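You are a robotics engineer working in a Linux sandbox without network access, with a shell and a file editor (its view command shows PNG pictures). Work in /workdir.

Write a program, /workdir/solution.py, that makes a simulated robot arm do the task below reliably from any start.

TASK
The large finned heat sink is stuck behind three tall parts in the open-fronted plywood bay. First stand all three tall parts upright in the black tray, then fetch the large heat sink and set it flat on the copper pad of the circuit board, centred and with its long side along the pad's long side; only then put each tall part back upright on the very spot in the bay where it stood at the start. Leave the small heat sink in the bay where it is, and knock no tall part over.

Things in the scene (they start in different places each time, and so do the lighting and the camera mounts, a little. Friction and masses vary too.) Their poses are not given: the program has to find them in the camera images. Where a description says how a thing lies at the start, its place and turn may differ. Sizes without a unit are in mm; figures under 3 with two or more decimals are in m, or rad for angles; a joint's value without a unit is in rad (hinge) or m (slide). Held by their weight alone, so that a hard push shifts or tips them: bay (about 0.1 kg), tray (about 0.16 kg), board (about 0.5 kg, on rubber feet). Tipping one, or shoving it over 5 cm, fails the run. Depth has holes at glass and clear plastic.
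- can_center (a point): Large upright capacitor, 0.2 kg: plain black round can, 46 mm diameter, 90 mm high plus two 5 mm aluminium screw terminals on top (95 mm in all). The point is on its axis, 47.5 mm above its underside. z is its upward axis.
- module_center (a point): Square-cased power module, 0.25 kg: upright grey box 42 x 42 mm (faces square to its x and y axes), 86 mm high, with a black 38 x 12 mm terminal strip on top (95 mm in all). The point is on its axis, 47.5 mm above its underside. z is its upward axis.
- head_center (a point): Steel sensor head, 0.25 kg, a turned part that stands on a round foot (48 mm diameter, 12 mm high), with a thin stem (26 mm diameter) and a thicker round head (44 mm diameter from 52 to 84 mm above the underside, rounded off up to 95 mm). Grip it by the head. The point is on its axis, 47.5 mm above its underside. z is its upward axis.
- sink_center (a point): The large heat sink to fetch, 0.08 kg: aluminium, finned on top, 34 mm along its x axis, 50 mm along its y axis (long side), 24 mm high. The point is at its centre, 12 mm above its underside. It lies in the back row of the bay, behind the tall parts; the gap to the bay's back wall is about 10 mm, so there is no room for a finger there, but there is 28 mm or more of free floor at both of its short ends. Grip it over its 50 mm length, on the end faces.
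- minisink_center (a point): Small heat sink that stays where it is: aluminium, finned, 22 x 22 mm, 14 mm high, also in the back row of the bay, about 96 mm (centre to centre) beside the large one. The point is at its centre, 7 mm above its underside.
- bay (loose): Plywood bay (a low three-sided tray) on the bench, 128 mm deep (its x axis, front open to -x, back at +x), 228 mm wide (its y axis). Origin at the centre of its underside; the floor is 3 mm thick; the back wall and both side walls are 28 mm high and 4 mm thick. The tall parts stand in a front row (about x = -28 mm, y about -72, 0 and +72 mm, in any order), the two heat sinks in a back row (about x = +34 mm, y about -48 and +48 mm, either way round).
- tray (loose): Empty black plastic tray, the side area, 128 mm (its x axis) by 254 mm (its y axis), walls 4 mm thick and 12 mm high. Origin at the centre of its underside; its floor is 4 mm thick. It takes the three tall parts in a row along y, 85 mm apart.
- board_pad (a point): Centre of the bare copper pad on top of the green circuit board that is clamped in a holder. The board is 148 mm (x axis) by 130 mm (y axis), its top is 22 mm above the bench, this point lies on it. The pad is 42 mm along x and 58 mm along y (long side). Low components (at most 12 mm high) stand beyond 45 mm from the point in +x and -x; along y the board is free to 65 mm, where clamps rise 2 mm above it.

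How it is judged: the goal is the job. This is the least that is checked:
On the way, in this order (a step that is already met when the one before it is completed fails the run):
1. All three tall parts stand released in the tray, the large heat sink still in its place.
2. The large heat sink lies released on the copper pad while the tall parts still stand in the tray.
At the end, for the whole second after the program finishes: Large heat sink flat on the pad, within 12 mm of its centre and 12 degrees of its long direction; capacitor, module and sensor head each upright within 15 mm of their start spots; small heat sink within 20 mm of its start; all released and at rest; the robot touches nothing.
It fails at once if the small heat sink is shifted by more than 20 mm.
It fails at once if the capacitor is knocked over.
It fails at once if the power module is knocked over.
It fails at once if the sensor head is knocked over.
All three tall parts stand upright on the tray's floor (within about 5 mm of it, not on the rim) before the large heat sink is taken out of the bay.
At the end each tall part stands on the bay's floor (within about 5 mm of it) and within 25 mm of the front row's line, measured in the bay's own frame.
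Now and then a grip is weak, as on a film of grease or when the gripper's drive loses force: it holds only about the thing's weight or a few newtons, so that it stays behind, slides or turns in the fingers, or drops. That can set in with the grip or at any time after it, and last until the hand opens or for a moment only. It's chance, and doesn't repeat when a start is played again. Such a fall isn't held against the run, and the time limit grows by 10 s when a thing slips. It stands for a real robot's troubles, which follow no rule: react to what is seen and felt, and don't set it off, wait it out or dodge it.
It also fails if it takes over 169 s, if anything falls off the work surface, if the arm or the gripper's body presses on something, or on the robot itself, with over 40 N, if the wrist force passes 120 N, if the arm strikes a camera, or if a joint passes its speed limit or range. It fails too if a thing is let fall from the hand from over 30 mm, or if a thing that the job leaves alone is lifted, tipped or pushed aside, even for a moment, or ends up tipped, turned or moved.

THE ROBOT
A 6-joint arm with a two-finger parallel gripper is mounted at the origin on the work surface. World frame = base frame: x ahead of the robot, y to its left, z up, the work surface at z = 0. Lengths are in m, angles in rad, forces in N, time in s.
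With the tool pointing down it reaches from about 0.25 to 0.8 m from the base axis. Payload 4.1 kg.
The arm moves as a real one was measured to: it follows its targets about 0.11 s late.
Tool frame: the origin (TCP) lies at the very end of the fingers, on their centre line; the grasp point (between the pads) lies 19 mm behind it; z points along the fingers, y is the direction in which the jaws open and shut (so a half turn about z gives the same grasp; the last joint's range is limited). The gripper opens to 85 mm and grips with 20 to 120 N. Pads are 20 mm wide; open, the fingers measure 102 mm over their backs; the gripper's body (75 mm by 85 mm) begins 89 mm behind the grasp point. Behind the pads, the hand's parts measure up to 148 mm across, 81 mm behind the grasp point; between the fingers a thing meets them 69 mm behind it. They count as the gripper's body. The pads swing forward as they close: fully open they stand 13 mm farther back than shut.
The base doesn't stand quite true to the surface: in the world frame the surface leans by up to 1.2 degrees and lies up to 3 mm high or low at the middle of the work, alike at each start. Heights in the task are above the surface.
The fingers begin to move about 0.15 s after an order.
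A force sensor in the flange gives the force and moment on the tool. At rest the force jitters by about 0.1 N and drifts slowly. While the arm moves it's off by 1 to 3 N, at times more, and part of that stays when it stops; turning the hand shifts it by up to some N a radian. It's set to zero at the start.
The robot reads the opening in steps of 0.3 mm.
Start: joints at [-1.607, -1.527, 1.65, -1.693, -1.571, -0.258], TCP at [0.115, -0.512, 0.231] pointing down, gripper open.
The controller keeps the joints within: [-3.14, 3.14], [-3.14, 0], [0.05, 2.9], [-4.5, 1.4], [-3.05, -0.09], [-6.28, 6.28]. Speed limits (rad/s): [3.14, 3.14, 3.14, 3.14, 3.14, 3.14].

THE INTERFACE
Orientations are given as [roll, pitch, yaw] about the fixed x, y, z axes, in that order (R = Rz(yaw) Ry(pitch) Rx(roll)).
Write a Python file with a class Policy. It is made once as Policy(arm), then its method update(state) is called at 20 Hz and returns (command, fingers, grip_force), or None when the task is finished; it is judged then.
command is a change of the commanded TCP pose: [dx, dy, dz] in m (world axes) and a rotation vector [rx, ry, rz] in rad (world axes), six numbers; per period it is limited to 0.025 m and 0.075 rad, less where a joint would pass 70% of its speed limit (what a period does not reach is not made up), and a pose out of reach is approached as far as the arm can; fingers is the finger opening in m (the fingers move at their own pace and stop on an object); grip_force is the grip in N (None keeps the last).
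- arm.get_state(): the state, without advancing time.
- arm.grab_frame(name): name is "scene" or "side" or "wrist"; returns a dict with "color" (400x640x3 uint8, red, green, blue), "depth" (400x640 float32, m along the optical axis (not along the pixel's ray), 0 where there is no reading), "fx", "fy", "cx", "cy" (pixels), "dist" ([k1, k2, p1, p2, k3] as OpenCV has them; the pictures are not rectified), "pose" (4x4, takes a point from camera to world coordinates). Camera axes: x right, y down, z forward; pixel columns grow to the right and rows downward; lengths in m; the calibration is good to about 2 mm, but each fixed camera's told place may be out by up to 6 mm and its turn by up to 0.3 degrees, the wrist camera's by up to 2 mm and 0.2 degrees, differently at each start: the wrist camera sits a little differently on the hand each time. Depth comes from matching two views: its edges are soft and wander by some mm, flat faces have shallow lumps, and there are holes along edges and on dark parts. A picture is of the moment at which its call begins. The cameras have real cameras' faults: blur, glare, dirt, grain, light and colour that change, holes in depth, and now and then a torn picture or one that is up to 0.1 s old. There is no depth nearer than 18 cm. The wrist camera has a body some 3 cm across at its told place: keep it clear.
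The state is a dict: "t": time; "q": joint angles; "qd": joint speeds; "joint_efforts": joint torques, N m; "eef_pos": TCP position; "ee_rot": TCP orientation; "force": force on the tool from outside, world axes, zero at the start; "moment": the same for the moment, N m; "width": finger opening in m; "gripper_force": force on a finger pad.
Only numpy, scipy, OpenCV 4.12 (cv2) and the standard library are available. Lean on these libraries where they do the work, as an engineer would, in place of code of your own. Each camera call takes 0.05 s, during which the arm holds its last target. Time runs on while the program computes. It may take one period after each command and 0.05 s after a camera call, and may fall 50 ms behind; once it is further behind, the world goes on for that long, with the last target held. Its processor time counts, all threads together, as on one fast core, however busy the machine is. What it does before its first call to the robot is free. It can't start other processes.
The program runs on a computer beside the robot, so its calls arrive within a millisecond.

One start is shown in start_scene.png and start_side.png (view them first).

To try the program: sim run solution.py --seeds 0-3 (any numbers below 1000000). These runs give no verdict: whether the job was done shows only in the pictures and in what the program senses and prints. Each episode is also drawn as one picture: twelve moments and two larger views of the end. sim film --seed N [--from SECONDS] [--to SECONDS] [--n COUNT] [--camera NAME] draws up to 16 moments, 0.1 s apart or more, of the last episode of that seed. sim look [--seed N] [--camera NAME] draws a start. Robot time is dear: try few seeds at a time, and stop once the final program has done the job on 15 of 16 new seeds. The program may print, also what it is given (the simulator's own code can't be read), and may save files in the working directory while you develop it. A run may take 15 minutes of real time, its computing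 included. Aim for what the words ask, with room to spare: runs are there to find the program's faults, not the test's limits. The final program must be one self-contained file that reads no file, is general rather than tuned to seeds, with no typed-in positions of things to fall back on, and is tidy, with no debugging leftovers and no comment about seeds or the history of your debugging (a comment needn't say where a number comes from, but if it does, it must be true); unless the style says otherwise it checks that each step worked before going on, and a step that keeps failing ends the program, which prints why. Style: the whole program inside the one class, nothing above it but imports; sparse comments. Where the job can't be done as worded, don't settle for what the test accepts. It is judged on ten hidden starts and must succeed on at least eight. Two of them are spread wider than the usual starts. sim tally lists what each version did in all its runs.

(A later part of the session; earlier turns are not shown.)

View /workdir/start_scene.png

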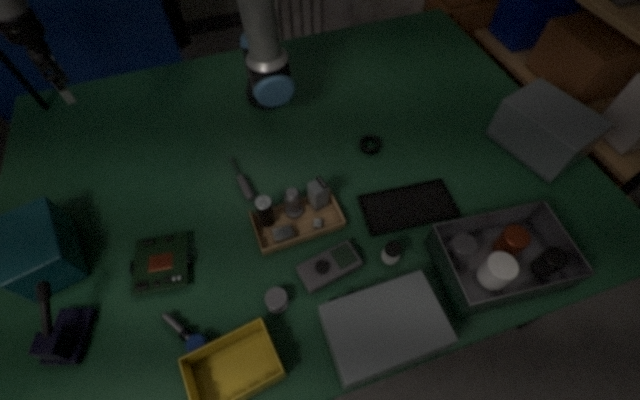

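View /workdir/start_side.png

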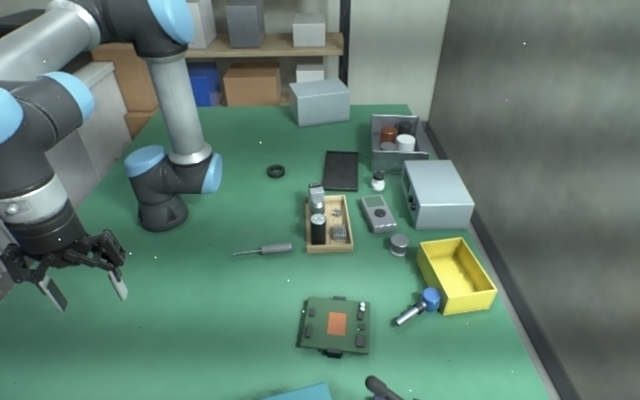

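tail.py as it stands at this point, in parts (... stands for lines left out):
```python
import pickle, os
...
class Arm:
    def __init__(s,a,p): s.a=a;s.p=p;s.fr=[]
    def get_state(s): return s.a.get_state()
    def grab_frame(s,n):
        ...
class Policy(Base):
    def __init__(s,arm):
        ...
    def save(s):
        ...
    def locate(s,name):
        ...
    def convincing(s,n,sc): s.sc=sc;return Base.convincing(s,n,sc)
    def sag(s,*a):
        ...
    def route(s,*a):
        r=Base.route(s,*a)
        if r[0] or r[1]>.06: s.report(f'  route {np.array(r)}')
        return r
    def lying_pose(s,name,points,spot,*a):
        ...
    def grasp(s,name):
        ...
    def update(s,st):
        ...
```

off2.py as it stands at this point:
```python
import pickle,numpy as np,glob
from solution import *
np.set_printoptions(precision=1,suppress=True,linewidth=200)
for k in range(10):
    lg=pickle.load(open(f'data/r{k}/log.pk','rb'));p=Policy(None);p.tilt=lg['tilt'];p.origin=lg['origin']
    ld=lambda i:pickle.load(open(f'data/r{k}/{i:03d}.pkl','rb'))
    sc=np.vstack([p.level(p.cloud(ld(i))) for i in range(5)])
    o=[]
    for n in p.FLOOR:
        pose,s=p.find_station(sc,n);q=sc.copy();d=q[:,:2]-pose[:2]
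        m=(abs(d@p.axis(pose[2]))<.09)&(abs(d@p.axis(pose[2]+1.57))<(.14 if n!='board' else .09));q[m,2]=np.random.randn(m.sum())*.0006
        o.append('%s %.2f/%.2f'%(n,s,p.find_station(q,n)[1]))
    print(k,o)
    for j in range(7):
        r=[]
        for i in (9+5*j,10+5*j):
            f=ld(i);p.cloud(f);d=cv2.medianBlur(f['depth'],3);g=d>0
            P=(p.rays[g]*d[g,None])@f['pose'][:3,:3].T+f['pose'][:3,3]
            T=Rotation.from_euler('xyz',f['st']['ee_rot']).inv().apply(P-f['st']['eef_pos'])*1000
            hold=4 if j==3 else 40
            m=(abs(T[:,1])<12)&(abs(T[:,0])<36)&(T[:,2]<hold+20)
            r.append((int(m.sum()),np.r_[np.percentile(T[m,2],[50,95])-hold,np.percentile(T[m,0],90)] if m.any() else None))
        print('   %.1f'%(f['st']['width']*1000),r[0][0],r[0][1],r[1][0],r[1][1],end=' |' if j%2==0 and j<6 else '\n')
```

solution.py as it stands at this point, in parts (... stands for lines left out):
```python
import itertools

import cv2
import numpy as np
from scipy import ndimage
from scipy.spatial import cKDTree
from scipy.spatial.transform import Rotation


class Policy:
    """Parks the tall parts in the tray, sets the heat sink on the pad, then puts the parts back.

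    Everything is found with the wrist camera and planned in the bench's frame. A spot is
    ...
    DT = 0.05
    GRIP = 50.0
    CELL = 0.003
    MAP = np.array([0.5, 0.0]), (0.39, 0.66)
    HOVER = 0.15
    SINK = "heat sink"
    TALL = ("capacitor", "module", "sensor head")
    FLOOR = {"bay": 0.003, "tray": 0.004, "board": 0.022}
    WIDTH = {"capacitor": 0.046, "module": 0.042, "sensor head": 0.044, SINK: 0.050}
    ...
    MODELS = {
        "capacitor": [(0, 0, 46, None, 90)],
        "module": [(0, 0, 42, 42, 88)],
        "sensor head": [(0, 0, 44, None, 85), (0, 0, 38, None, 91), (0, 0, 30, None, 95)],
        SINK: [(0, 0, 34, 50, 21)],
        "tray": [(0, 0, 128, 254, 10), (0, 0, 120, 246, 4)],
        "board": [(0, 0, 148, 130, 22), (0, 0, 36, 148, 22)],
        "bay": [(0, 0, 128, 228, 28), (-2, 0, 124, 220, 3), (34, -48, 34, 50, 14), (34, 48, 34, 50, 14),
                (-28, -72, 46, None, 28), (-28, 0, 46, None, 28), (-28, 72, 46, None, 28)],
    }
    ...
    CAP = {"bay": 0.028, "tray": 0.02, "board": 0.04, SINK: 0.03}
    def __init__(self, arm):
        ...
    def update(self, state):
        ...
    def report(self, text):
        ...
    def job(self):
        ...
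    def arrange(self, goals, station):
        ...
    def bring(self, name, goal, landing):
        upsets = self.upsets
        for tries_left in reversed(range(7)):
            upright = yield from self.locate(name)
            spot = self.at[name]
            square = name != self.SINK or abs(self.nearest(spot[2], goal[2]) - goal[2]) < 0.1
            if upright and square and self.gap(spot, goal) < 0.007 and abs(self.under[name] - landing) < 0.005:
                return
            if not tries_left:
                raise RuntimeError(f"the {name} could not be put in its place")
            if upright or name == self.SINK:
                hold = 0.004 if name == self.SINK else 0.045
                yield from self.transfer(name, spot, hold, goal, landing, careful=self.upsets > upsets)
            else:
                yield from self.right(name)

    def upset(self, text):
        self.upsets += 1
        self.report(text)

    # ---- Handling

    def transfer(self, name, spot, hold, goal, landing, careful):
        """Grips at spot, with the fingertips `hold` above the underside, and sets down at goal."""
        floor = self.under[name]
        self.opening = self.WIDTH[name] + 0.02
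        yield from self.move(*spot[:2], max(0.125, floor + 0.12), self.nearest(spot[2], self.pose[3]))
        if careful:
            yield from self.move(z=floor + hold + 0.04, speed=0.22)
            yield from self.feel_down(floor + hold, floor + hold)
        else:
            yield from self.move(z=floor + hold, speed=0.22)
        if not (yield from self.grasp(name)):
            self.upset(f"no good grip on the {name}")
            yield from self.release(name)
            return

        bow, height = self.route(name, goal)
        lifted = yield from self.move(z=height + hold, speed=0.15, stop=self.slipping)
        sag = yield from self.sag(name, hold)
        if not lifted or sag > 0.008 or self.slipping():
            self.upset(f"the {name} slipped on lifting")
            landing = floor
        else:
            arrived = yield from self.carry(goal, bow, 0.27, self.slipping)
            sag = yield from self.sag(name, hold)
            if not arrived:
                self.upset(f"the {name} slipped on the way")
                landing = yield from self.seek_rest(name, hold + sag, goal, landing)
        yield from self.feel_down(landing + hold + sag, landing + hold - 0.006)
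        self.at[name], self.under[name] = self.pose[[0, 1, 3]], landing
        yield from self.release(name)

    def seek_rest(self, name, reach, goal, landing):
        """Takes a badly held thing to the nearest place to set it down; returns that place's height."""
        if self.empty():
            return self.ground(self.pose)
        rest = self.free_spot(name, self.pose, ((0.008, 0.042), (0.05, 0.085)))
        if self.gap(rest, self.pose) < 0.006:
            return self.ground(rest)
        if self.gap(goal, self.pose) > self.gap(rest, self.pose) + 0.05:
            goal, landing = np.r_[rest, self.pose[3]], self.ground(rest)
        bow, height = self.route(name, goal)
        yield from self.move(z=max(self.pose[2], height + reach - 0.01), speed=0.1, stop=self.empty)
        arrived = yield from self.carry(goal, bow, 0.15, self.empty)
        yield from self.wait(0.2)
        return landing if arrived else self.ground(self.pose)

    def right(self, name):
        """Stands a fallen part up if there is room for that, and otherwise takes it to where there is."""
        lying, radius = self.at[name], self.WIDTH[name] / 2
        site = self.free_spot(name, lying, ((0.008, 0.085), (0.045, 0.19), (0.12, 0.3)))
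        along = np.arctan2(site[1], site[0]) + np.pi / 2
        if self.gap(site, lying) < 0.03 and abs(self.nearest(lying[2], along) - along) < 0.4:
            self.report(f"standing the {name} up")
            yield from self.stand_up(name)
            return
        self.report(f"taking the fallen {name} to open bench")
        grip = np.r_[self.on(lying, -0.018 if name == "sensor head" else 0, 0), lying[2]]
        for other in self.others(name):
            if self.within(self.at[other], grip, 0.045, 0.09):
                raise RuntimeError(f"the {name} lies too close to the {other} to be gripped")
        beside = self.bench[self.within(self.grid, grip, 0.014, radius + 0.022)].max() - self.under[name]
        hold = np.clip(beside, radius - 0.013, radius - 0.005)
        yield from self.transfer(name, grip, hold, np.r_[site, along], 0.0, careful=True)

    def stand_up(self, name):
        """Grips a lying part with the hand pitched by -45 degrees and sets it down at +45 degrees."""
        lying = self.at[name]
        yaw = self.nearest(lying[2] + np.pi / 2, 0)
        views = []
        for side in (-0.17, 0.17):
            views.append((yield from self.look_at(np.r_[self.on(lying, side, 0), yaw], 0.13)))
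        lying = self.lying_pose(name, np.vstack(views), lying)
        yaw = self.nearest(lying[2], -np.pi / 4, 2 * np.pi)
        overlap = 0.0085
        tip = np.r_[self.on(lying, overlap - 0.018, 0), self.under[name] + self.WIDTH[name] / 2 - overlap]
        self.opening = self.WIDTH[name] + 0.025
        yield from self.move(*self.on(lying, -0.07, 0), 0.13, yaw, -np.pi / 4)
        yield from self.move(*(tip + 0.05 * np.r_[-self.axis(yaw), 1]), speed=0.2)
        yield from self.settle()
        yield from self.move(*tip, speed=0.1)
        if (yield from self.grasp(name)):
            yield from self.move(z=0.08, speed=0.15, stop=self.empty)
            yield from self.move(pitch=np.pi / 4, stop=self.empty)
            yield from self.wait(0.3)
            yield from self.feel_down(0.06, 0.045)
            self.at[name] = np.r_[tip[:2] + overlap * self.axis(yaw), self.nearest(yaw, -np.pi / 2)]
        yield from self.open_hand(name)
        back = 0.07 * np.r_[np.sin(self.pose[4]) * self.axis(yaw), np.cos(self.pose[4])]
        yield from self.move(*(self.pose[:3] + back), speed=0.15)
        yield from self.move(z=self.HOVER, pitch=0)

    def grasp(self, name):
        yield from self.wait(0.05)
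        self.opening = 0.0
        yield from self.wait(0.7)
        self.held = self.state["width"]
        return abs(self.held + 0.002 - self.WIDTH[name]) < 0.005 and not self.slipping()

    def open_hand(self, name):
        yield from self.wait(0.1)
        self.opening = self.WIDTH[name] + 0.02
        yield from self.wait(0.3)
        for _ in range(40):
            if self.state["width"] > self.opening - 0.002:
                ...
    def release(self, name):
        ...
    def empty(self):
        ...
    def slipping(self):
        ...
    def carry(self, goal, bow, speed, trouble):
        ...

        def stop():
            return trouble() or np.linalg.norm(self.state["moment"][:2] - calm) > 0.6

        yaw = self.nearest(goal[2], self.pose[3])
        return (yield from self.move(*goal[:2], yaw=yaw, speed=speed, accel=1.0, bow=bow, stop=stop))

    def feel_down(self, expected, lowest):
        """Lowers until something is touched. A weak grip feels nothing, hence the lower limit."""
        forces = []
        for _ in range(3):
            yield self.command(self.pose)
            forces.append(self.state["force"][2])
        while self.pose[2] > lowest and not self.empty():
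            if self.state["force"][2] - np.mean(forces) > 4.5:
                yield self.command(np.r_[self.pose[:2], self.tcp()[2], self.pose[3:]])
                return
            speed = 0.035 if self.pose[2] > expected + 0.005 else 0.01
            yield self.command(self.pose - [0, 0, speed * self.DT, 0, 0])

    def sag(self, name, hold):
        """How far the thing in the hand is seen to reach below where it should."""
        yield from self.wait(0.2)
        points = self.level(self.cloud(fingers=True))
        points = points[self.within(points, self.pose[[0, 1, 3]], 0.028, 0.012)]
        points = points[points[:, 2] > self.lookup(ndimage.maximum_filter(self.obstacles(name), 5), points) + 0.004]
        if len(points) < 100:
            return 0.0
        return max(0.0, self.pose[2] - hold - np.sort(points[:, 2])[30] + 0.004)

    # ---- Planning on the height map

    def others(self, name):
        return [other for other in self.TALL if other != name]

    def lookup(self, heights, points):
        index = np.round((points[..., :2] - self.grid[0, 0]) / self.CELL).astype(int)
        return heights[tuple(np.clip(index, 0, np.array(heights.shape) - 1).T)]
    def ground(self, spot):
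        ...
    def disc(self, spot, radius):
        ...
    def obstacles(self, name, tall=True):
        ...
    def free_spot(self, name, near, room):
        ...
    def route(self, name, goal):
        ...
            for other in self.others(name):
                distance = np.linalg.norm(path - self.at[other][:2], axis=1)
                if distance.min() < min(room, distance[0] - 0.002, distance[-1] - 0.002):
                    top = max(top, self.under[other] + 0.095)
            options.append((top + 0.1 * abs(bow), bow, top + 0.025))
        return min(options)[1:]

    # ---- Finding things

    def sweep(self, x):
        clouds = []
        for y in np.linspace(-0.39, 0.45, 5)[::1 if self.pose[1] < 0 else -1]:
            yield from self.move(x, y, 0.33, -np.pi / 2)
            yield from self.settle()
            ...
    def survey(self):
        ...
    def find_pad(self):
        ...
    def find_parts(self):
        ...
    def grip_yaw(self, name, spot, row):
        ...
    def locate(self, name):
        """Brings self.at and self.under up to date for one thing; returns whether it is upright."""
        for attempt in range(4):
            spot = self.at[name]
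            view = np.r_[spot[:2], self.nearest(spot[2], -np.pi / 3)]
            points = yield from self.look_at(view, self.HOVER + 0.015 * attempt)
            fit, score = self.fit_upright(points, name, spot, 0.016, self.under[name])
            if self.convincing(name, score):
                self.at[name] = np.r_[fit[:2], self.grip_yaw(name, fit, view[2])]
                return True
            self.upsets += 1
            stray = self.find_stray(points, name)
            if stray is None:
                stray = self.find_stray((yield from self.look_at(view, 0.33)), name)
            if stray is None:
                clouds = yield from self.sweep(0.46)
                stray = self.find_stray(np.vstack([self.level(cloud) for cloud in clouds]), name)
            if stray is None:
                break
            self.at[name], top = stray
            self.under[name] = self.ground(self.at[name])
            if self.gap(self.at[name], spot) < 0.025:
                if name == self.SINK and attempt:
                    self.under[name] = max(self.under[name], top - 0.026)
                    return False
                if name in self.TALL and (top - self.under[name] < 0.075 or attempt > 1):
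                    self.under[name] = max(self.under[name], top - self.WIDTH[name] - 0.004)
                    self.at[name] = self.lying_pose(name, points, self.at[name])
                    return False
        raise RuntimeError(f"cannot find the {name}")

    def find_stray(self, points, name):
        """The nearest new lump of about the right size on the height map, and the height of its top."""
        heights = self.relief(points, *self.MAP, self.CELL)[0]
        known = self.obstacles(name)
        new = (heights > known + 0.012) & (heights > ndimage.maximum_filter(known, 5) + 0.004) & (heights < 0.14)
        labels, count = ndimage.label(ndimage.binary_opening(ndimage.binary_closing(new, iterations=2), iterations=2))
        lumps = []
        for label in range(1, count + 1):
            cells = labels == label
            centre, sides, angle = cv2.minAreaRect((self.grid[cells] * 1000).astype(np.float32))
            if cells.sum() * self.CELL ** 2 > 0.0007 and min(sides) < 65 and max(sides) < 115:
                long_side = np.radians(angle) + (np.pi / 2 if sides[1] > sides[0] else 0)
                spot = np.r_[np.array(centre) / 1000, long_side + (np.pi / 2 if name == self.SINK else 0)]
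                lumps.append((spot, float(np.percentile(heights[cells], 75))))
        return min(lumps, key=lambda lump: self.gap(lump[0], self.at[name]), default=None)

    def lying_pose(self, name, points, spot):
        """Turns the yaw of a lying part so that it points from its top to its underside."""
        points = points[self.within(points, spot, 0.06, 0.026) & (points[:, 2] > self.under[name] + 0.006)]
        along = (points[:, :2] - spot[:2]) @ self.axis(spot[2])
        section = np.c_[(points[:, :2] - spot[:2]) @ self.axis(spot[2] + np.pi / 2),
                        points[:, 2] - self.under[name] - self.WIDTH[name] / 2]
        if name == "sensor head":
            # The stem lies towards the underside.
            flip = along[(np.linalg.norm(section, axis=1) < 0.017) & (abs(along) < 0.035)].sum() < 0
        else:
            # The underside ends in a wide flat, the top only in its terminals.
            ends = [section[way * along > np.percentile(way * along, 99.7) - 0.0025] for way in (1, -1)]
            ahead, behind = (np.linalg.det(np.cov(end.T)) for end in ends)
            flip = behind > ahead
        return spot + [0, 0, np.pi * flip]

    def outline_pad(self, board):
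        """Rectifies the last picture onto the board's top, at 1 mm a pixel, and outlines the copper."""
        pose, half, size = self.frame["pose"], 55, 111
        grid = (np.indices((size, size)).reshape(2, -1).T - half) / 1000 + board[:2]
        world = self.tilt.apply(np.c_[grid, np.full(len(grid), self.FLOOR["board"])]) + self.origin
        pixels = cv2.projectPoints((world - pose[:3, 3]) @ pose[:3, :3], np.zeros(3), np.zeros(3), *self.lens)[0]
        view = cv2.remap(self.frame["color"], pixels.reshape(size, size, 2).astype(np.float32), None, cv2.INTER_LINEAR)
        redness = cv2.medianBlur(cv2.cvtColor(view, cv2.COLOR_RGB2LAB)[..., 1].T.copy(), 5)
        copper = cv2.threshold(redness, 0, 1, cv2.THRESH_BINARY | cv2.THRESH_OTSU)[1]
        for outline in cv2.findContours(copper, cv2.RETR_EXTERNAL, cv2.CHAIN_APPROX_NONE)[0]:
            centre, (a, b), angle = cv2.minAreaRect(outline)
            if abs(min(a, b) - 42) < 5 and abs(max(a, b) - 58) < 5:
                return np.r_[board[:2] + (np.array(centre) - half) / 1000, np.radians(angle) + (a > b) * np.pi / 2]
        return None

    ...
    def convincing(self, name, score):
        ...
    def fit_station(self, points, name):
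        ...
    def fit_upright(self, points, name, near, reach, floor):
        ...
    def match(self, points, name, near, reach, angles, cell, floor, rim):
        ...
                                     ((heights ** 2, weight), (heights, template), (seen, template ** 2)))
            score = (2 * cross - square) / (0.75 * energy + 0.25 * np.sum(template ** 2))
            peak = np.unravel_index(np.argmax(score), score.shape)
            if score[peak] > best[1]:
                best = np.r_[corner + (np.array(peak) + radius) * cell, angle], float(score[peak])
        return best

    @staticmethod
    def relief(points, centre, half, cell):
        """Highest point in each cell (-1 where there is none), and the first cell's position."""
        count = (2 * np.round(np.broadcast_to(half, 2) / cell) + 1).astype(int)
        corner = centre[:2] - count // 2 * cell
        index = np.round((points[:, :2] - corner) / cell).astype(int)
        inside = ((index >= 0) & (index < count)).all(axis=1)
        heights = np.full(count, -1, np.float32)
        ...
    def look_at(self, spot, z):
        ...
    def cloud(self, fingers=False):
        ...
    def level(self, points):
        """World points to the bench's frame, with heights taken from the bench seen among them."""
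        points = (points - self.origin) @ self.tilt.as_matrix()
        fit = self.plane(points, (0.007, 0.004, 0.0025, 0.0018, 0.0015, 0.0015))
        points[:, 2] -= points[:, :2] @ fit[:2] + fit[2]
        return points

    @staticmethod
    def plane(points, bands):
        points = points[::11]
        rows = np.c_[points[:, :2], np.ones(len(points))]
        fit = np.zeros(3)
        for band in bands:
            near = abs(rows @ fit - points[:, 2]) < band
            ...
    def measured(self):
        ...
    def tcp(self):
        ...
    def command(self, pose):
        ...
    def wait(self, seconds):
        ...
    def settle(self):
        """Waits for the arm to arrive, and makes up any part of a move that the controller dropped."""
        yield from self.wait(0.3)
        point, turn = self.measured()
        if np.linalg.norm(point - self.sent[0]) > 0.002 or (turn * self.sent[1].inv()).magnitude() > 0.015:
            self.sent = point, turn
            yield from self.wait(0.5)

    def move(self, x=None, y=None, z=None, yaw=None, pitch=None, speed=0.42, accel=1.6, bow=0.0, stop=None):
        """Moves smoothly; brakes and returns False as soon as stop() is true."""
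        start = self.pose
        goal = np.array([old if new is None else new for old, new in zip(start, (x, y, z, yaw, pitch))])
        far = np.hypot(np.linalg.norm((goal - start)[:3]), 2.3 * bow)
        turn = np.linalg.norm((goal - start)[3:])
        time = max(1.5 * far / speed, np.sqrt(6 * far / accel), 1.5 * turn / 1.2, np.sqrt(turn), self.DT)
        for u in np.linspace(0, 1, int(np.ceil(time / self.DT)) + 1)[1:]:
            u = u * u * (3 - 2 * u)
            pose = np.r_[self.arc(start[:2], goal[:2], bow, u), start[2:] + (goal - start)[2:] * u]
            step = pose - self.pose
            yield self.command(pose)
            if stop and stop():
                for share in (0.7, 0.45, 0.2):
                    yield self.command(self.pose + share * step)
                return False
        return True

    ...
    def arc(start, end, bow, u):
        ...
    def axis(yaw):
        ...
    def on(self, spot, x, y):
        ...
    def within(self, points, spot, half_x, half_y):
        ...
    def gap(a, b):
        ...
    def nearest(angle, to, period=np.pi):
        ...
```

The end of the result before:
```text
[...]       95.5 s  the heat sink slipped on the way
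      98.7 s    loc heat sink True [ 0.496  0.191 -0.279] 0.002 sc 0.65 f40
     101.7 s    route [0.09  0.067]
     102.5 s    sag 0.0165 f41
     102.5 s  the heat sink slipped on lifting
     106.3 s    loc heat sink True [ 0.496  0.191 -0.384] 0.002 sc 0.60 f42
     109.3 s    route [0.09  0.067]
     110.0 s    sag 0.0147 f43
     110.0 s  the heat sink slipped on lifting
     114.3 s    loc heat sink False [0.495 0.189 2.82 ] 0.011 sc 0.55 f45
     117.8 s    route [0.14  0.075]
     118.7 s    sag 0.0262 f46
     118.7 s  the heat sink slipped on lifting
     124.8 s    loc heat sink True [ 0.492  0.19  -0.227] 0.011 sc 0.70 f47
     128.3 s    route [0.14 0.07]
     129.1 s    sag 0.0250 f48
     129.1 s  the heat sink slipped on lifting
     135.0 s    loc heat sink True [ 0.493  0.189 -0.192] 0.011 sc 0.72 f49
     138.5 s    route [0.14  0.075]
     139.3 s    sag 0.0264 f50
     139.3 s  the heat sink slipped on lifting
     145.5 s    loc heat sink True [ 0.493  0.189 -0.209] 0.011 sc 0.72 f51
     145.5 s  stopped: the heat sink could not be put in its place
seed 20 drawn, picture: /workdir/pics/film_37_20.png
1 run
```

```bash
cd /workdir; cat > crop.py <<'E'
import pickle,sys,cv2,numpy as np
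T=[]
for a in sys.argv[1:]:
    k,i=a.split(':');f=pickle.load(open(f'data/{k}/{int(i):03d}.pkl','rb'));d=f['depth'];h,w=d.shape
    v,u=np.indices(d.shape);P=np.dstack([(u-f['cx'])/f['fx']*d,(v-f['cy'])/f['fy']*d,d])@f['pose'][:3,:3].T+f['pose'][:3,3]
    z=cv2.applyColorMap(np.clip((P[...,2]+.005)/.06*255,0,255).astype(np.uint8),cv2.COLORMAP_TURBO);z[d==0]=0
    im=cv2.resize(np.hstack([f['color'][40:190,260:410,::-1],z[40:190,260:410]]),None,fx=2,fy=2,interpolation=cv2.INTER_NEAREST)
    cv2.putText(im,a,(5,20),0,.6,(255,255,255));T.append(im)
while len(T)%3:T.append(T[0]*0)
cv2.imwrite('v.png',np.vstack([np.hstack(T[i:i+3]) for i in range(0,len(T),3)]))
E
python3 crop.py r22:19 r22:22 r22:25 r22:28 r22:32 r22:35 r22:39 r22:41 r22:43 r23:22 r23:29 r23:32 r23:40 r23:42 r23:51
```

View /workdir/v.png

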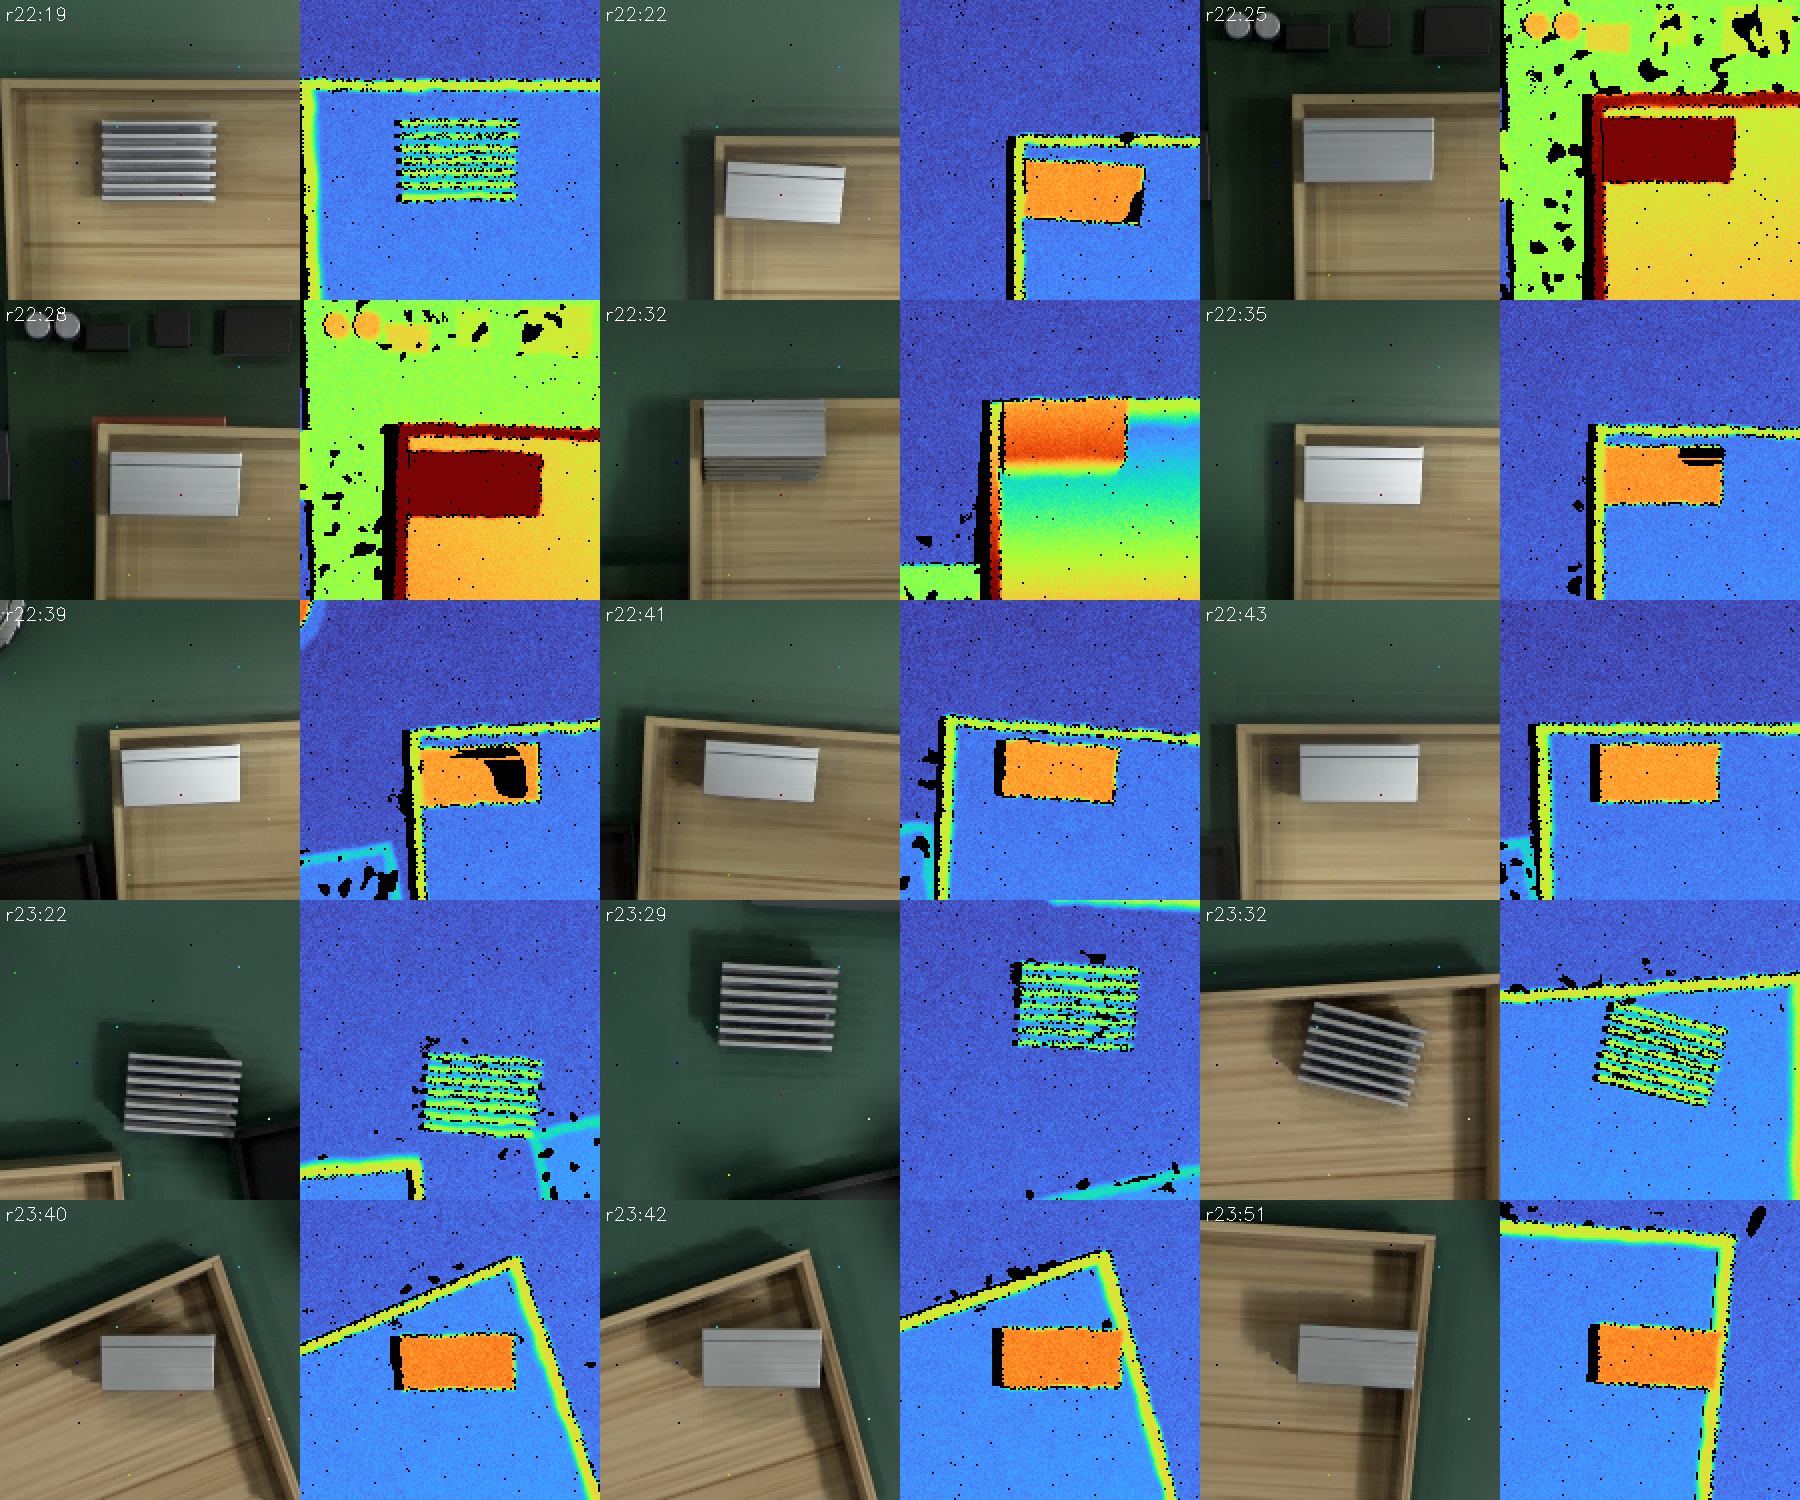

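```bash
cd /workdir; cat > off6.py <<'E'
import pickle,numpy as np,sys,glob
from solution import *
np.set_printoptions(precision=1,suppress=True,linewidth=200)
for k in list(range(10))+list(range(11,24)):
    lg=pickle.load(open(f'data/r{k}/log.pk','rb'))
    class A:
        def grab_frame(s,n): return s.f
    a=A();p=Policy(a);p.tilt=lg['tilt'];p.origin=lg['origin'];o=[]
    for fn in sorted(glob.glob(f'data/r{k}/*.pkl'))[7:]:
        a.f=pickle.load(open(fn,'rb'));tp=a.f['tp']
        if not(.14<tp[2]<.2) or abs(a.f['st']['width']-.069)>.0016 and abs(tp[3])>.6 or a.f['st']['width']<.06: continue
        P=p.level(p.cloud());c=p.on(tp[[0,1,3]],.06,0)
        Q=P[p.within(P,np.r_[c,0],.012,.012)]
        if len(Q)<20 or np.percentile(Q[:,2],90)>.062: continue
        fl=.022 if np.percentile(Q[:,2],90)>.042 else .003
        s,sc=p.fit_upright(P,p.SINK,c,.016,fl)
        if sc<.5: continue
        z=P[p.within(P,s,.009,.02),2]*1000-fl*1000;q=np.percentile(z,[10,50,90])
        o.append(f'{fn[-7:-4]}:{sc:.2f} n{len(z)} top{q[2]:.0f} r{q[2]-q[0]:.1f}')
    print(k,' | '.join(o))
E
python3 off6.py
```

```text
0 022:0.82 n822 top23 r15.9 | 026:0.82 n1043 top24 r16.6
1 022:0.82 n913 top23 r15.7 | 026:0.81 n951 top23 r16.5
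2 022:0.83 n874 top23 r15.4 | 026:0.81 n971 top23 r16.6
3 022:0.79 n785 top23 r15.7 | 026:0.80 n940 top24 r16.6
4 022:0.81 n885 top23 r15.6 | 026:0.81 n949 top24 r16.8
5 022:0.83 n915 top23 r15.6 | 026:0.84 n1041 top23 r16.3
6 022:0.83 n907 top23 r14.9 | 026:0.82 n1024 top23 r16.2
7 022:0.80 n826 top23 r15.9 | 026:0.83 n995 top23 r16.3
8 022:0.82 n909 top23 r15.9 | 026:0.81 n932 top24 r16.6
9 022:0.83 n896 top23 r15.3 | 026:0.81 n1068 top24 r16.6
11 019:0.80 n837 top23 r15.5 | 022:0.81 n937 top23 r15.9
12 055:0.82 n805 top23 r15.6
13 025:0.83 n914 top23 r15.8 | 028:0.75 n846 top20 r13.4 | 031:0.83 n992 top24 r16.6 | 035:0.82 n971 top23 r15.8
14 025:0.83 n898 top23 r15.8 | 028:0.83 n954 top24 r16.4
15 019:0.78 n845 top23 r15.9 | 022:0.81 n1006 top23 r16.2 | 048:0.80 n935 top23 r16.5
16 019:0.82 n832 top23 r15.9 | 021:0.80 n814 top23 r16.0 | 024:0.82 n1026 top24 r16.2 | 028:0.83 n1026 top24 r16.3 | 047:0.84 n1011 top24 r15.8
17 025:0.82 n794 top23 r15.4 | 028:0.82 n909 top24 r16.4
18 032:0.83 n877 top23 r15.6 | 035:0.82 n921 top24 r15.9
19 019:0.81 n764 top23 r16.0 | 022:0.83 n993 top23 r15.8
20 019:0.82 n872 top22 r14.8 | 022:0.83 n993 top23 r15.4
21 019:0.81 n818 top22 r15.2 | 020:0.79 n830 top23 r15.9 | 021:0.82 n863 top23 r15.4
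22 019:0.79 n817 top23 r15.7 | 022:0.60 n960 top34 r0.9 | 025:0.65 n1105 top40 r1.2 | 032:0.83 n1113 top21 r5.3 | 035:0.65 n852 top34 r1.0 | 036:0.65 n936 top34 r0.9 | 039:0.59 n648 top34 r7.8 | 040:0.51 n852 top34 r1.0 | 041:0.71 n896 top34 r1.0 | 043:0.72 n934 top34 r1.0 | 045:0.69 n800 top34 r1.0 | 047:0.69 n922 top34 r1.0 | 049:0.71 n921 top34 r0.9
23 019:0.81 n729 top23 r15.3 | 022:0.80 n785 top20 r12.5 | 025:0.81 n918 top23 r16.1 | 026:0.80 n886 top23 r16.0 | 029:0.65 n700 top20 r15.4 | 032:0.75 n670 top23 r16.0 | 035:0.80 n751 top23 r15.8 | 036:0.81 n753 top22 r15.1 | 040:0.64 n933 top34 r0.9 | 042:0.59 n1031 top34 r0.9 | 044:0.53 n1007 top34 r0.8 | 045:0.54 n921 top34 r0.9 | 047:0.53 n957 top34 r1.0 | 049:0.56 n1041 top34 r0.9 | 051:0.54 n1023 top34 r0.9
```

```bash
cd /workdir; cp solution.py v2.py; python3 - <<'E'
s=open('solution.py').read()
def rep(a,b):
    global s
    assert s.count(a)==1,a
    s=s.replace(a,b)
def sub(a,b,new):
    global s
    i=s.index(a);j=s.index(b,i);s=s[:i]+new+s[j:]
rep('''from scipy import ndimage
from scipy.spatial import cKDTree
''','''from scipy import interpolate, ndimage, sparse
from scipy.sparse.csgraph import dijkstra
''')
rep("if upright or name == self.SINK:","if upright:")
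sub("    def transfer","    def grasp",'''    def transfer(self, name, spot, hold, goal, landing, careful):
        """Grips at spot, with the fingertips `hold` above the underside, and sets down at goal."""
        floor = self.under[name]
        self.opening = self.WIDTH[name] + (0.014 if careful else 0.02)
        if careful:
            beside = self.beside(name, spot) - floor
            if beside > hold + 0.009:
                raise RuntimeError(f"no room for the fingers beside the {name}")
            hold = max(hold, beside)
        yield from self.move(*spot[:2], max(0.125, floor + 0.12), self.nearest(spot[2], self.pose[3]))
        yield from self.move(z=floor + hold + (0.04 if careful else 0), speed=0.22)
        if careful:
            yield from self.feel_down(floor + hold, floor + hold)
        if not (yield from self.grasp(name)):
            self.upset(f"no good grip on the {name}")
            yield from self.release(name)
            return

        path = self.route(name, goal, hold)
        lifted = yield from self.move(z=path[0, 2], speed=0.15, stop=self.slipping)
        sag = yield from self.sag(name, hold)
        if not lifted or sag > 0.008 or self.slipping():
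            self.upset(f"the {name} slipped on lifting")
            landing = floor
        else:
            arrived = yield from self.carry(path, 0.27, self.slipping)
            sag = yield from self.sag(name, hold)
            if not arrived:
                self.upset(f"the {name} slipped on the way")
                landing = yield from self.seek_rest(name, hold + sag, [(goal, landing), (spot, floor)])
        yield from self.feel_down(landing + hold + sag, landing + hold - 0.006)
        self.at[name], self.under[name] = self.pose[[0, 1, 3]], landing
        yield from self.release(name)

    def seek_rest(self, name, hold, places):
        """Takes a badly held thing to the nearest place to set it down; returns that place's height."""
        if self.empty():
            return self.ground(self.pose)
        free = self.free_spot(name, self.pose, ((0.008, 0.052), (0.05, 0.1)))
        if self.gap(free, self.pose) < 0.006:
            return self.ground(free)
        places = [*places, (np.r_[free, self.pose[3]], self.ground(free))]
        goal, landing = min(places, key=lambda place: self.gap(place[0], self.pose))
        path = self.route(name, goal, hold)
        yield from self.move(z=path[0, 2], speed=0.1, stop=self.empty)
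        arrived = yield from self.carry(path, 0.15, self.empty)
        yield from self.wait(0.2)
        return landing if arrived else self.ground(self.pose)

    def right(self, name):
        """Turns a fallen thing over if there is room for that, and otherwise takes it to where there is."""
        lying = self.at[name]
        site = self.free_spot(name, lying, ((0.008, 0.085), (0.04, 0.23), (0.12, 0.3)))
        along = np.arctan2(site[1], site[0]) + np.pi / 2
        if self.gap(site, lying) < 0.03 and abs(self.nearest(lying[2], along) - along) < 0.4:
            self.report(f"turning the {name} over")
            yield from self.quarter_turn(name)
            return
        self.report(f"taking the fallen {name} to open bench")
        grip = np.r_[self.on(lying, -0.018 if name == "sensor head" else 0, 0), lying[2]]
        for other in self.others(name):
            if self.within(self.at[other], grip, 0.045, 0.09):
                raise RuntimeError(f"the {name} lies too close to the {other} to be gripped")
        hold = self.thickness - 0.02 if name == self.SINK else self.WIDTH[name] / 2 - 0.013
        yield from self.transfer(name, grip, max(hold, 0.004), np.r_[site, along], 0.0, careful=True)

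    def quarter_turn(self, name):
        """Grips a lying thing with the hand pitched by -45 degrees and sets it down at +45 degrees."""
        lying = self.at[name]
        views = []
        for side in (-0.17, 0.17):
            view = np.r_[self.on(lying, side, 0), self.nearest(lying[2] + np.pi / 2, 0)]
            views.append((yield from self.look_at(view, 0.13)))
        lying = self.lying_pose(name, np.vstack(views), lying)
        yaw = self.nearest(lying[2], -np.pi / 4, 2 * np.pi)

        # The grip's place along the thing, its height before and after, and how far the tips reach past it.
        if name == self.SINK:
            along, before, after, past = 0, self.thickness / 2, (0.058 - self.thickness) / 2, 0.003
        else:
            along, before, after, past = -0.018, self.WIDTH[name] / 2, 0.066, 0.0085
        tip = np.r_[self.on(lying, along + past, 0), self.under[name] + before - past]
        self.opening = self.WIDTH[name] + 0.025
        yield from self.move(*self.on(lying, -0.07, 0), 0.13, yaw, -np.pi / 4)
        yield from self.move(*(tip + 0.05 * np.r_[-self.axis(yaw), 1]), speed=0.2)
        yield from self.settle()
        yield from self.move(*tip, speed=0.1)
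        if (yield from self.grasp(name)):
            yield from self.move(z=after + 0.015, speed=0.15, stop=self.empty)
            yield from self.move(pitch=np.pi / 4, stop=self.empty)
            yield from self.wait(0.3)
            yield from self.feel_down(after - past + 0.002, after - past - 0.007)
            self.at[name] = np.r_[tip[:2] + past * self.axis(yaw), yaw]
        yield from self.open_hand(name)
        back = 0.07 * np.r_[np.sin(self.pose[4]) * self.axis(yaw), np.cos(self.pose[4])]
        yield from self.move(*(self.pose[:3] + back), speed=0.15)
        yield from self.move(z=self.HOVER, pitch=0)

''')
sub("    def carry","    def feel_down",'''    def carry(self, path, speed, trouble):
        calm = np.array(self.state["moment"][:2])

        def stop():
            return trouble() or np.linalg.norm(self.state["moment"][:2] - calm) > 0.6

        return (yield from self.follow(path, speed, 1.0, stop))

''')
rep('''    # ---- Planning on the height map
''','''    def beside(self, name, spot):
        """The height, in the last view, of whatever the open fingers would come down on."""
        reach = self.opening / 2 + 0.005
        below = [self.within(self.view, np.r_[self.on(spot, 0, y), spot[2]], 0.012, 0.006) for y in (-reach, reach)]
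        heights = np.sort(self.view[below[0] | below[1], 2])
        return heights[-8] if len(heights) > 8 else 0.0

    # ---- Planning on the height map
''')
sub("    def route","    # ---- Finding things",'''    def route(self, name, goal, hold):
        """Hand poses for a carry that keeps low and, where it can, goes round things rather than over them."""
        start = self.pose[:2]
        heights = self.obstacles(name, tall=False)
        least, clearance = (0.006, 0.013) if name == self.SINK else (0.03, 0.025)
        need = np.maximum(self.spread(heights, 0.042), self.spread(heights, 0.09) - 0.05).clip(least)
        room = 0.075 if name in self.TALL and hold > 0.03 else 0.11
        for other in self.others(name):
            spot = self.at[other]
            near = self.disc(spot, min(room, self.gap(spot, start) - 0.005, self.gap(spot, goal) - 0.005))
            need[near] = np.maximum(need[near], self.under[other] + 0.095)

        path = np.linspace(start, goal[:2], 200)
        if self.gap(start, goal) > 0.05 and self.lookup(need, path).max() > least + 0.005:
            cost = 1 + 100 * (need + self.spread(need, 0.015) - 2 * least)
            cost[np.linalg.norm(self.grid, axis=2) < 0.29] = 100
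            path = self.cheapest_path(cost, start, goal[:2])
        tops = self.lookup(need, path)
        if name == self.SINK:
            blend = min(0.025 / max(self.gap(path[0], path[1]), 1e-6), 100)
            tops = ndimage.gaussian_filter1d(ndimage.maximum_filter1d(tops, int(5 * blend) + 1), blend)
        else:
            tops[:] = tops.max()
        yaws = np.linspace(self.pose[3], self.nearest(goal[2], self.pose[3]), len(path))
        return np.c_[path, tops + clearance + hold, yaws, np.zeros(len(path))]

    def cheapest_path(self, cost, start, end):
        cost, places = cost[::3, ::3], self.grid[::3, ::3].reshape(-1, 2)
        nodes = np.arange(cost.size).reshape(cost.shape)[2:-2, 2:-2].ravel()
        steps = np.array([(0, 1), (1, 0), (1, 1), (1, -1), (1, 2), (2, 1), (1, -2), (2, -1)]) @ (cost.shape[1], 1)
        tails, heads = np.repeat(nodes, len(steps)), (nodes[:, None] + steps).ravel()
        weights = np.linalg.norm(places[tails] - places[heads], axis=1) * (cost.flat[tails] + cost.flat[heads])
        graph = sparse.csr_matrix((weights, (tails, heads)), (cost.size, cost.size))
        node, last = (nodes[np.argmin(np.linalg.norm(places[nodes] - point, axis=1))] for point in (start, end))
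        onward = dijkstra(graph, directed=False, indices=last, return_predecessors=True)[1]
        corners = [start]
        while (node := onward[node]) not in (last, -9999):
            corners.append(places[node])
        path = self.resample([*corners, end])
        padded = np.pad(path, ((199, 199), (0, 0)), "reflect", reflect_type="odd")
        blend = min(0.022 / self.gap(path[0], path[1]), 45)
        return self.resample(ndimage.gaussian_filter1d(padded, blend, axis=0)[199:-199])

    def spread(self, heights, radius):
        size = 2 * round(radius / self.CELL) + 1
        return cv2.dilate(heights, cv2.getStructuringElement(cv2.MORPH_ELLIPSE, (size, size)))

''')
rep("ndimage.maximum_filter(self.obstacles(name), 5), points)","self.spread(self.obstacles(name), 0.009), points)")
rep("ndimage.maximum_filter(known, 5) + 0.004","self.spread(known, 0.006) + 0.004")
sub('''            points = yield from self.look_at(view, self.HOVER + 0.015''',"    def find_stray",'''            self.view = yield from self.look_at(view, self.HOVER + 0.015 * attempt)
            fit, score = self.fit_upright(self.view, name, spot, 0.016, self.under[name])
            if self.convincing(name, score) and (name in self.TALL or self.fins_up(fit)):
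                self.at[name] = np.r_[fit[:2], self.grip_yaw(name, fit, view[2])]
                return True
            self.upsets += 1
            stray = self.find_stray(self.view, name)
            if stray is None:
                stray = self.find_stray((yield from self.look_at(view, 0.33)), name)
            if stray is None:
                clouds = yield from self.sweep(0.46)
                stray = self.find_stray(np.vstack([self.level(cloud) for cloud in clouds]), name)
            if stray is None:
                break
            self.at[name], top = stray
            self.under[name] = self.ground(self.at[name])
            fallen = attempt > 0 if name == self.SINK else attempt > 1 or top - self.under[name] < 0.075
            if fallen and self.gap(self.at[name], spot) < 0.025:
                thickest = 0.036 if name == self.SINK else self.WIDTH[name] + 0.004
                self.under[name] = max(self.under[name], top - thickest)
                self.thickness = top - self.under[name]
                self.at[name] = self.lying_pose(name, self.view, self.at[name])
                return False
        raise RuntimeError(f"cannot find the {name}")

    def fins_up(self, spot):
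        heights = self.view[self.within(self.view, spot, 0.009, 0.02), 2] - self.under[self.SINK]
        if len(heights) < 50:
            return False
        grooves, top = np.percentile(heights, (10, 90))
        return top < 0.029 and top - grooves > 0.006

''')
sub("    def lying_pose","    def outline_pad",'''    def lying_pose(self, name, points, spot):
        """Turns the yaw of a lying thing so that it points from its top to its underside."""
        length = 0.025 if name == self.SINK else 0.06
        points = points[self.within(points, spot, length, 0.026) & (points[:, 2] > self.under[name] + 0.006)]
        if len(points) < 200:
            raise RuntimeError(f"cannot see how the {name} lies")
        along = (points[:, :2] - spot[:2]) @ self.axis(spot[2])
        section = np.c_[(points[:, :2] - spot[:2]) @ self.axis(spot[2] + np.pi / 2),
                        points[:, 2] - self.under[name] - self.thickness / 2]
        if name == "sensor head":
            # The stem lies towards the underside.
            flip = along[(np.linalg.norm(section, axis=1) < 0.017) & (abs(along) < 0.035)].sum() < 0
        elif name == self.SINK:
            # The underside is the side without grooves.
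            faces = [along[(way * along > 0) & (abs(section) < (0.02, 0.01)).all(axis=1)] for way in (1, -1)]
            flip = min(map(len, faces)) > 10 and faces[0].std() > faces[1].std()
        else:
            # The underside ends in a wide flat, the top only in its terminals.
            ends = [section[way * along > np.percentile(way * along, 99.7) - 0.0025] for way in (1, -1)]
            ahead, behind = (np.linalg.det(np.cov(end.T)) for end in ends)
            flip = behind > ahead
        return spot + [0, 0, np.pi * flip]

''')
sub("    def move(self","    @staticmethod\n    def axis",'''    def move(self, x=None, y=None, z=None, yaw=None, pitch=None, speed=0.42, stop=None):
        goal = [old if new is None else new for old, new in zip(self.pose, (x, y, z, yaw, pitch))]
        return (yield from self.follow(np.array([self.pose, goal]), speed, 1.6, stop))

    def follow(self, path, speed, accel, stop):
        """Runs smoothly along evenly spaced poses; brakes and returns False as soon as stop() is true."""
        steps = np.diff(path, axis=0)
        far, turn = np.linalg.norm(steps[:, :3], axis=1).sum(), np.linalg.norm(steps[:, 3:], axis=1).sum()
        time = max(1.5 * far / speed, np.sqrt(6 * far / accel), 1.5 * turn / 1.2, np.sqrt(turn), self.DT)
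        u = np.linspace(0, 1, int(np.ceil(time / self.DT)) + 1)[1:]
        for pose in interpolate.make_interp_spline(np.linspace(0, 1, len(path)), path, k=1)(u * u * (3 - 2 * u)):
            step = pose - self.pose
            yield self.command(pose)
            if stop and stop():
                for share in (0.7, 0.45, 0.2):
                    yield self.command(self.pose + share * step)
                return False
        return True

    # ---- Geometry

    @staticmethod
    def resample(path):
        travelled = np.r_[0, np.cumsum(np.linalg.norm(np.diff(path, axis=0), axis=1))]
        even = np.linspace(0, travelled[-1], 200)
        return np.column_stack([np.interp(even, travelled, column) for column in np.transpose(path)])

''')
open('solution.py','w').write(s)
t=open('tail.py').read()
t=t.replace("if r[0] or r[1]>.06: s.report(f'  route {np.array(r)}')","s.calls.append((r,0))\n        if r[:,2].max()-a[2]>.062 or a[0]==s.SINK: s.report(f'  route len {np.linalg.norm(np.diff(r[:,:2],axis=0),axis=1).sum():.2f} z {r[::25,2]-a[2]}')")
open('tail.py','w').write(t)
E
cat > off7.py <<'E'
import pickle,numpy as np,sys,glob,time
from solution import *
T=[]
for k in (0,1,2,3,4,5,6,7,8,9,16,17,19,20,22,23):
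    lg=pickle.load(open(f'data/r{k}/log.pk','rb'));fr=[pickle.load(open(f'data/r{k}/{i:03d}.pkl','rb')) for i in range(7)]
    class A:
        def grab_frame(s,n): return fr.pop(0)
    p=Policy(A());p.state=fr[0]['st'];p.settle=lambda:iter(())
    def run(g):
        try:
            while 1: next(g)
        except StopIteration as e: return e.value
    run(p.survey());pad=run(p.find_pad());run(p.find_parts())
    im=cv2.applyColorMap(np.clip(p.bench/.06*255,0,255).astype(np.uint8),cv2.COLORMAP_BONE);o=[]
    def bring(n,g,l):
        p.pose=np.r_[p.at[n][:2],.05,p.at[n][2],0];t=time.process_time();r=p.route(n,g,0.004 if n==p.SINK else .045);t=time.process_time()-t
        z=r[:,2]-(0.004 if n==p.SINK else .045);o.append('%.0f/%.2f'%(z.max()*1000,np.linalg.norm(np.diff(r[:,:2],axis=0),axis=1).sum()))
        assert p.gap(r[0],p.pose)<1e-4 and p.gap(r[-1],g)<1e-4 and t<.2,t
        for q,h in zip(r,z):
            i,j=((q[:2]-p.grid[0,0])/p.CELL).astype(int);im[i-1:i+1,j]=((0,255,0) if h<.025 else (0,200,255) if h<.05 else (0,0,255)) if n==p.SINK else (255,100,0)
        p.at[n]=g.copy();p.under[n]=l;yield
    p.bring=bring;p.report=lambda t:0;p.survey=p.find_parts=lambda:iter(())
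    def fp(): return pad;yield
    p.find_pad=fp;run(p.job());print(k,o);T.append(im[20:230])
cv2.imwrite('v.png',np.vstack([np.hstack(T[i:i+4]) for i in range(0,16,4)]))
E
python3 off7.py
```

View /workdir/v.png

```text
0 ['55/0.62', '60/0.59', '55/0.58', '41/0.46', '55/0.58', '60/0.59', '55/0.61']
1 ['55/0.31', '55/0.30', '55/0.28', '41/0.92', '55/0.28', '55/0.30', '55/0.31']
2 ['55/0.62', '55/0.61', '55/0.60', '42/0.46', '55/0.60', '55/0.61', '55/0.62']
3 ['55/0.31', '55/0.30', '55/0.29', '43/0.56', '55/0.29', '55/0.30', '55/0.31']
4 ['55/0.32', '55/0.31', '55/0.29', '42/0.40', '55/0.29', '55/0.31', '55/0.32']
5 ['55/0.30', '55/0.29', '55/0.28', '43/0.45', '55/0.28', '55/0.29', '55/0.30']
6 ['55/0.33', '55/0.31', '55/0.30', '43/0.58', '55/0.30', '55/0.31', '55/0.33']
7 ['55/0.30', '55/0.29', '55/0.28', '42/0.25', '55/0.28', '55/0.29', '55/0.30']
8 ['55/0.35', '55/0.33', '55/0.31', '44/0.55', '55/0.31', '55/0.33', '55/0.35']
9 ['55/0.32', '55/0.31', '55/0.30', '42/0.69', '55/0.30', '55/0.31', '55/0.32']
16 ['55/0.33', '55/0.32', '55/0.31', '41/0.97', '55/0.31', '55/0.32', '55/0.33']
17 ['55/0.32', '55/0.30', '55/0.30', '41/0.68', '55/0.30', '55/0.30', '55/0.32']
19 ['55/0.29', '55/0.28', '55/0.26', '43/0.61', '55/0.26', '55/0.28', '55/0.29']
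20 ['55/0.31', '55/0.30', '55/0.28', '41/0.65', '55/0.28', '55/0.30', '55/0.31']
22 ['55/0.31', '55/0.30', '55/0.29', '41/0.91', '55/0.29', '55/0.30', '55/0.31']
23 ['55/0.32', '55/0.31', '55/0.29', '42/0.83', '55/0.29', '55/0.31', '55/0.32']
```

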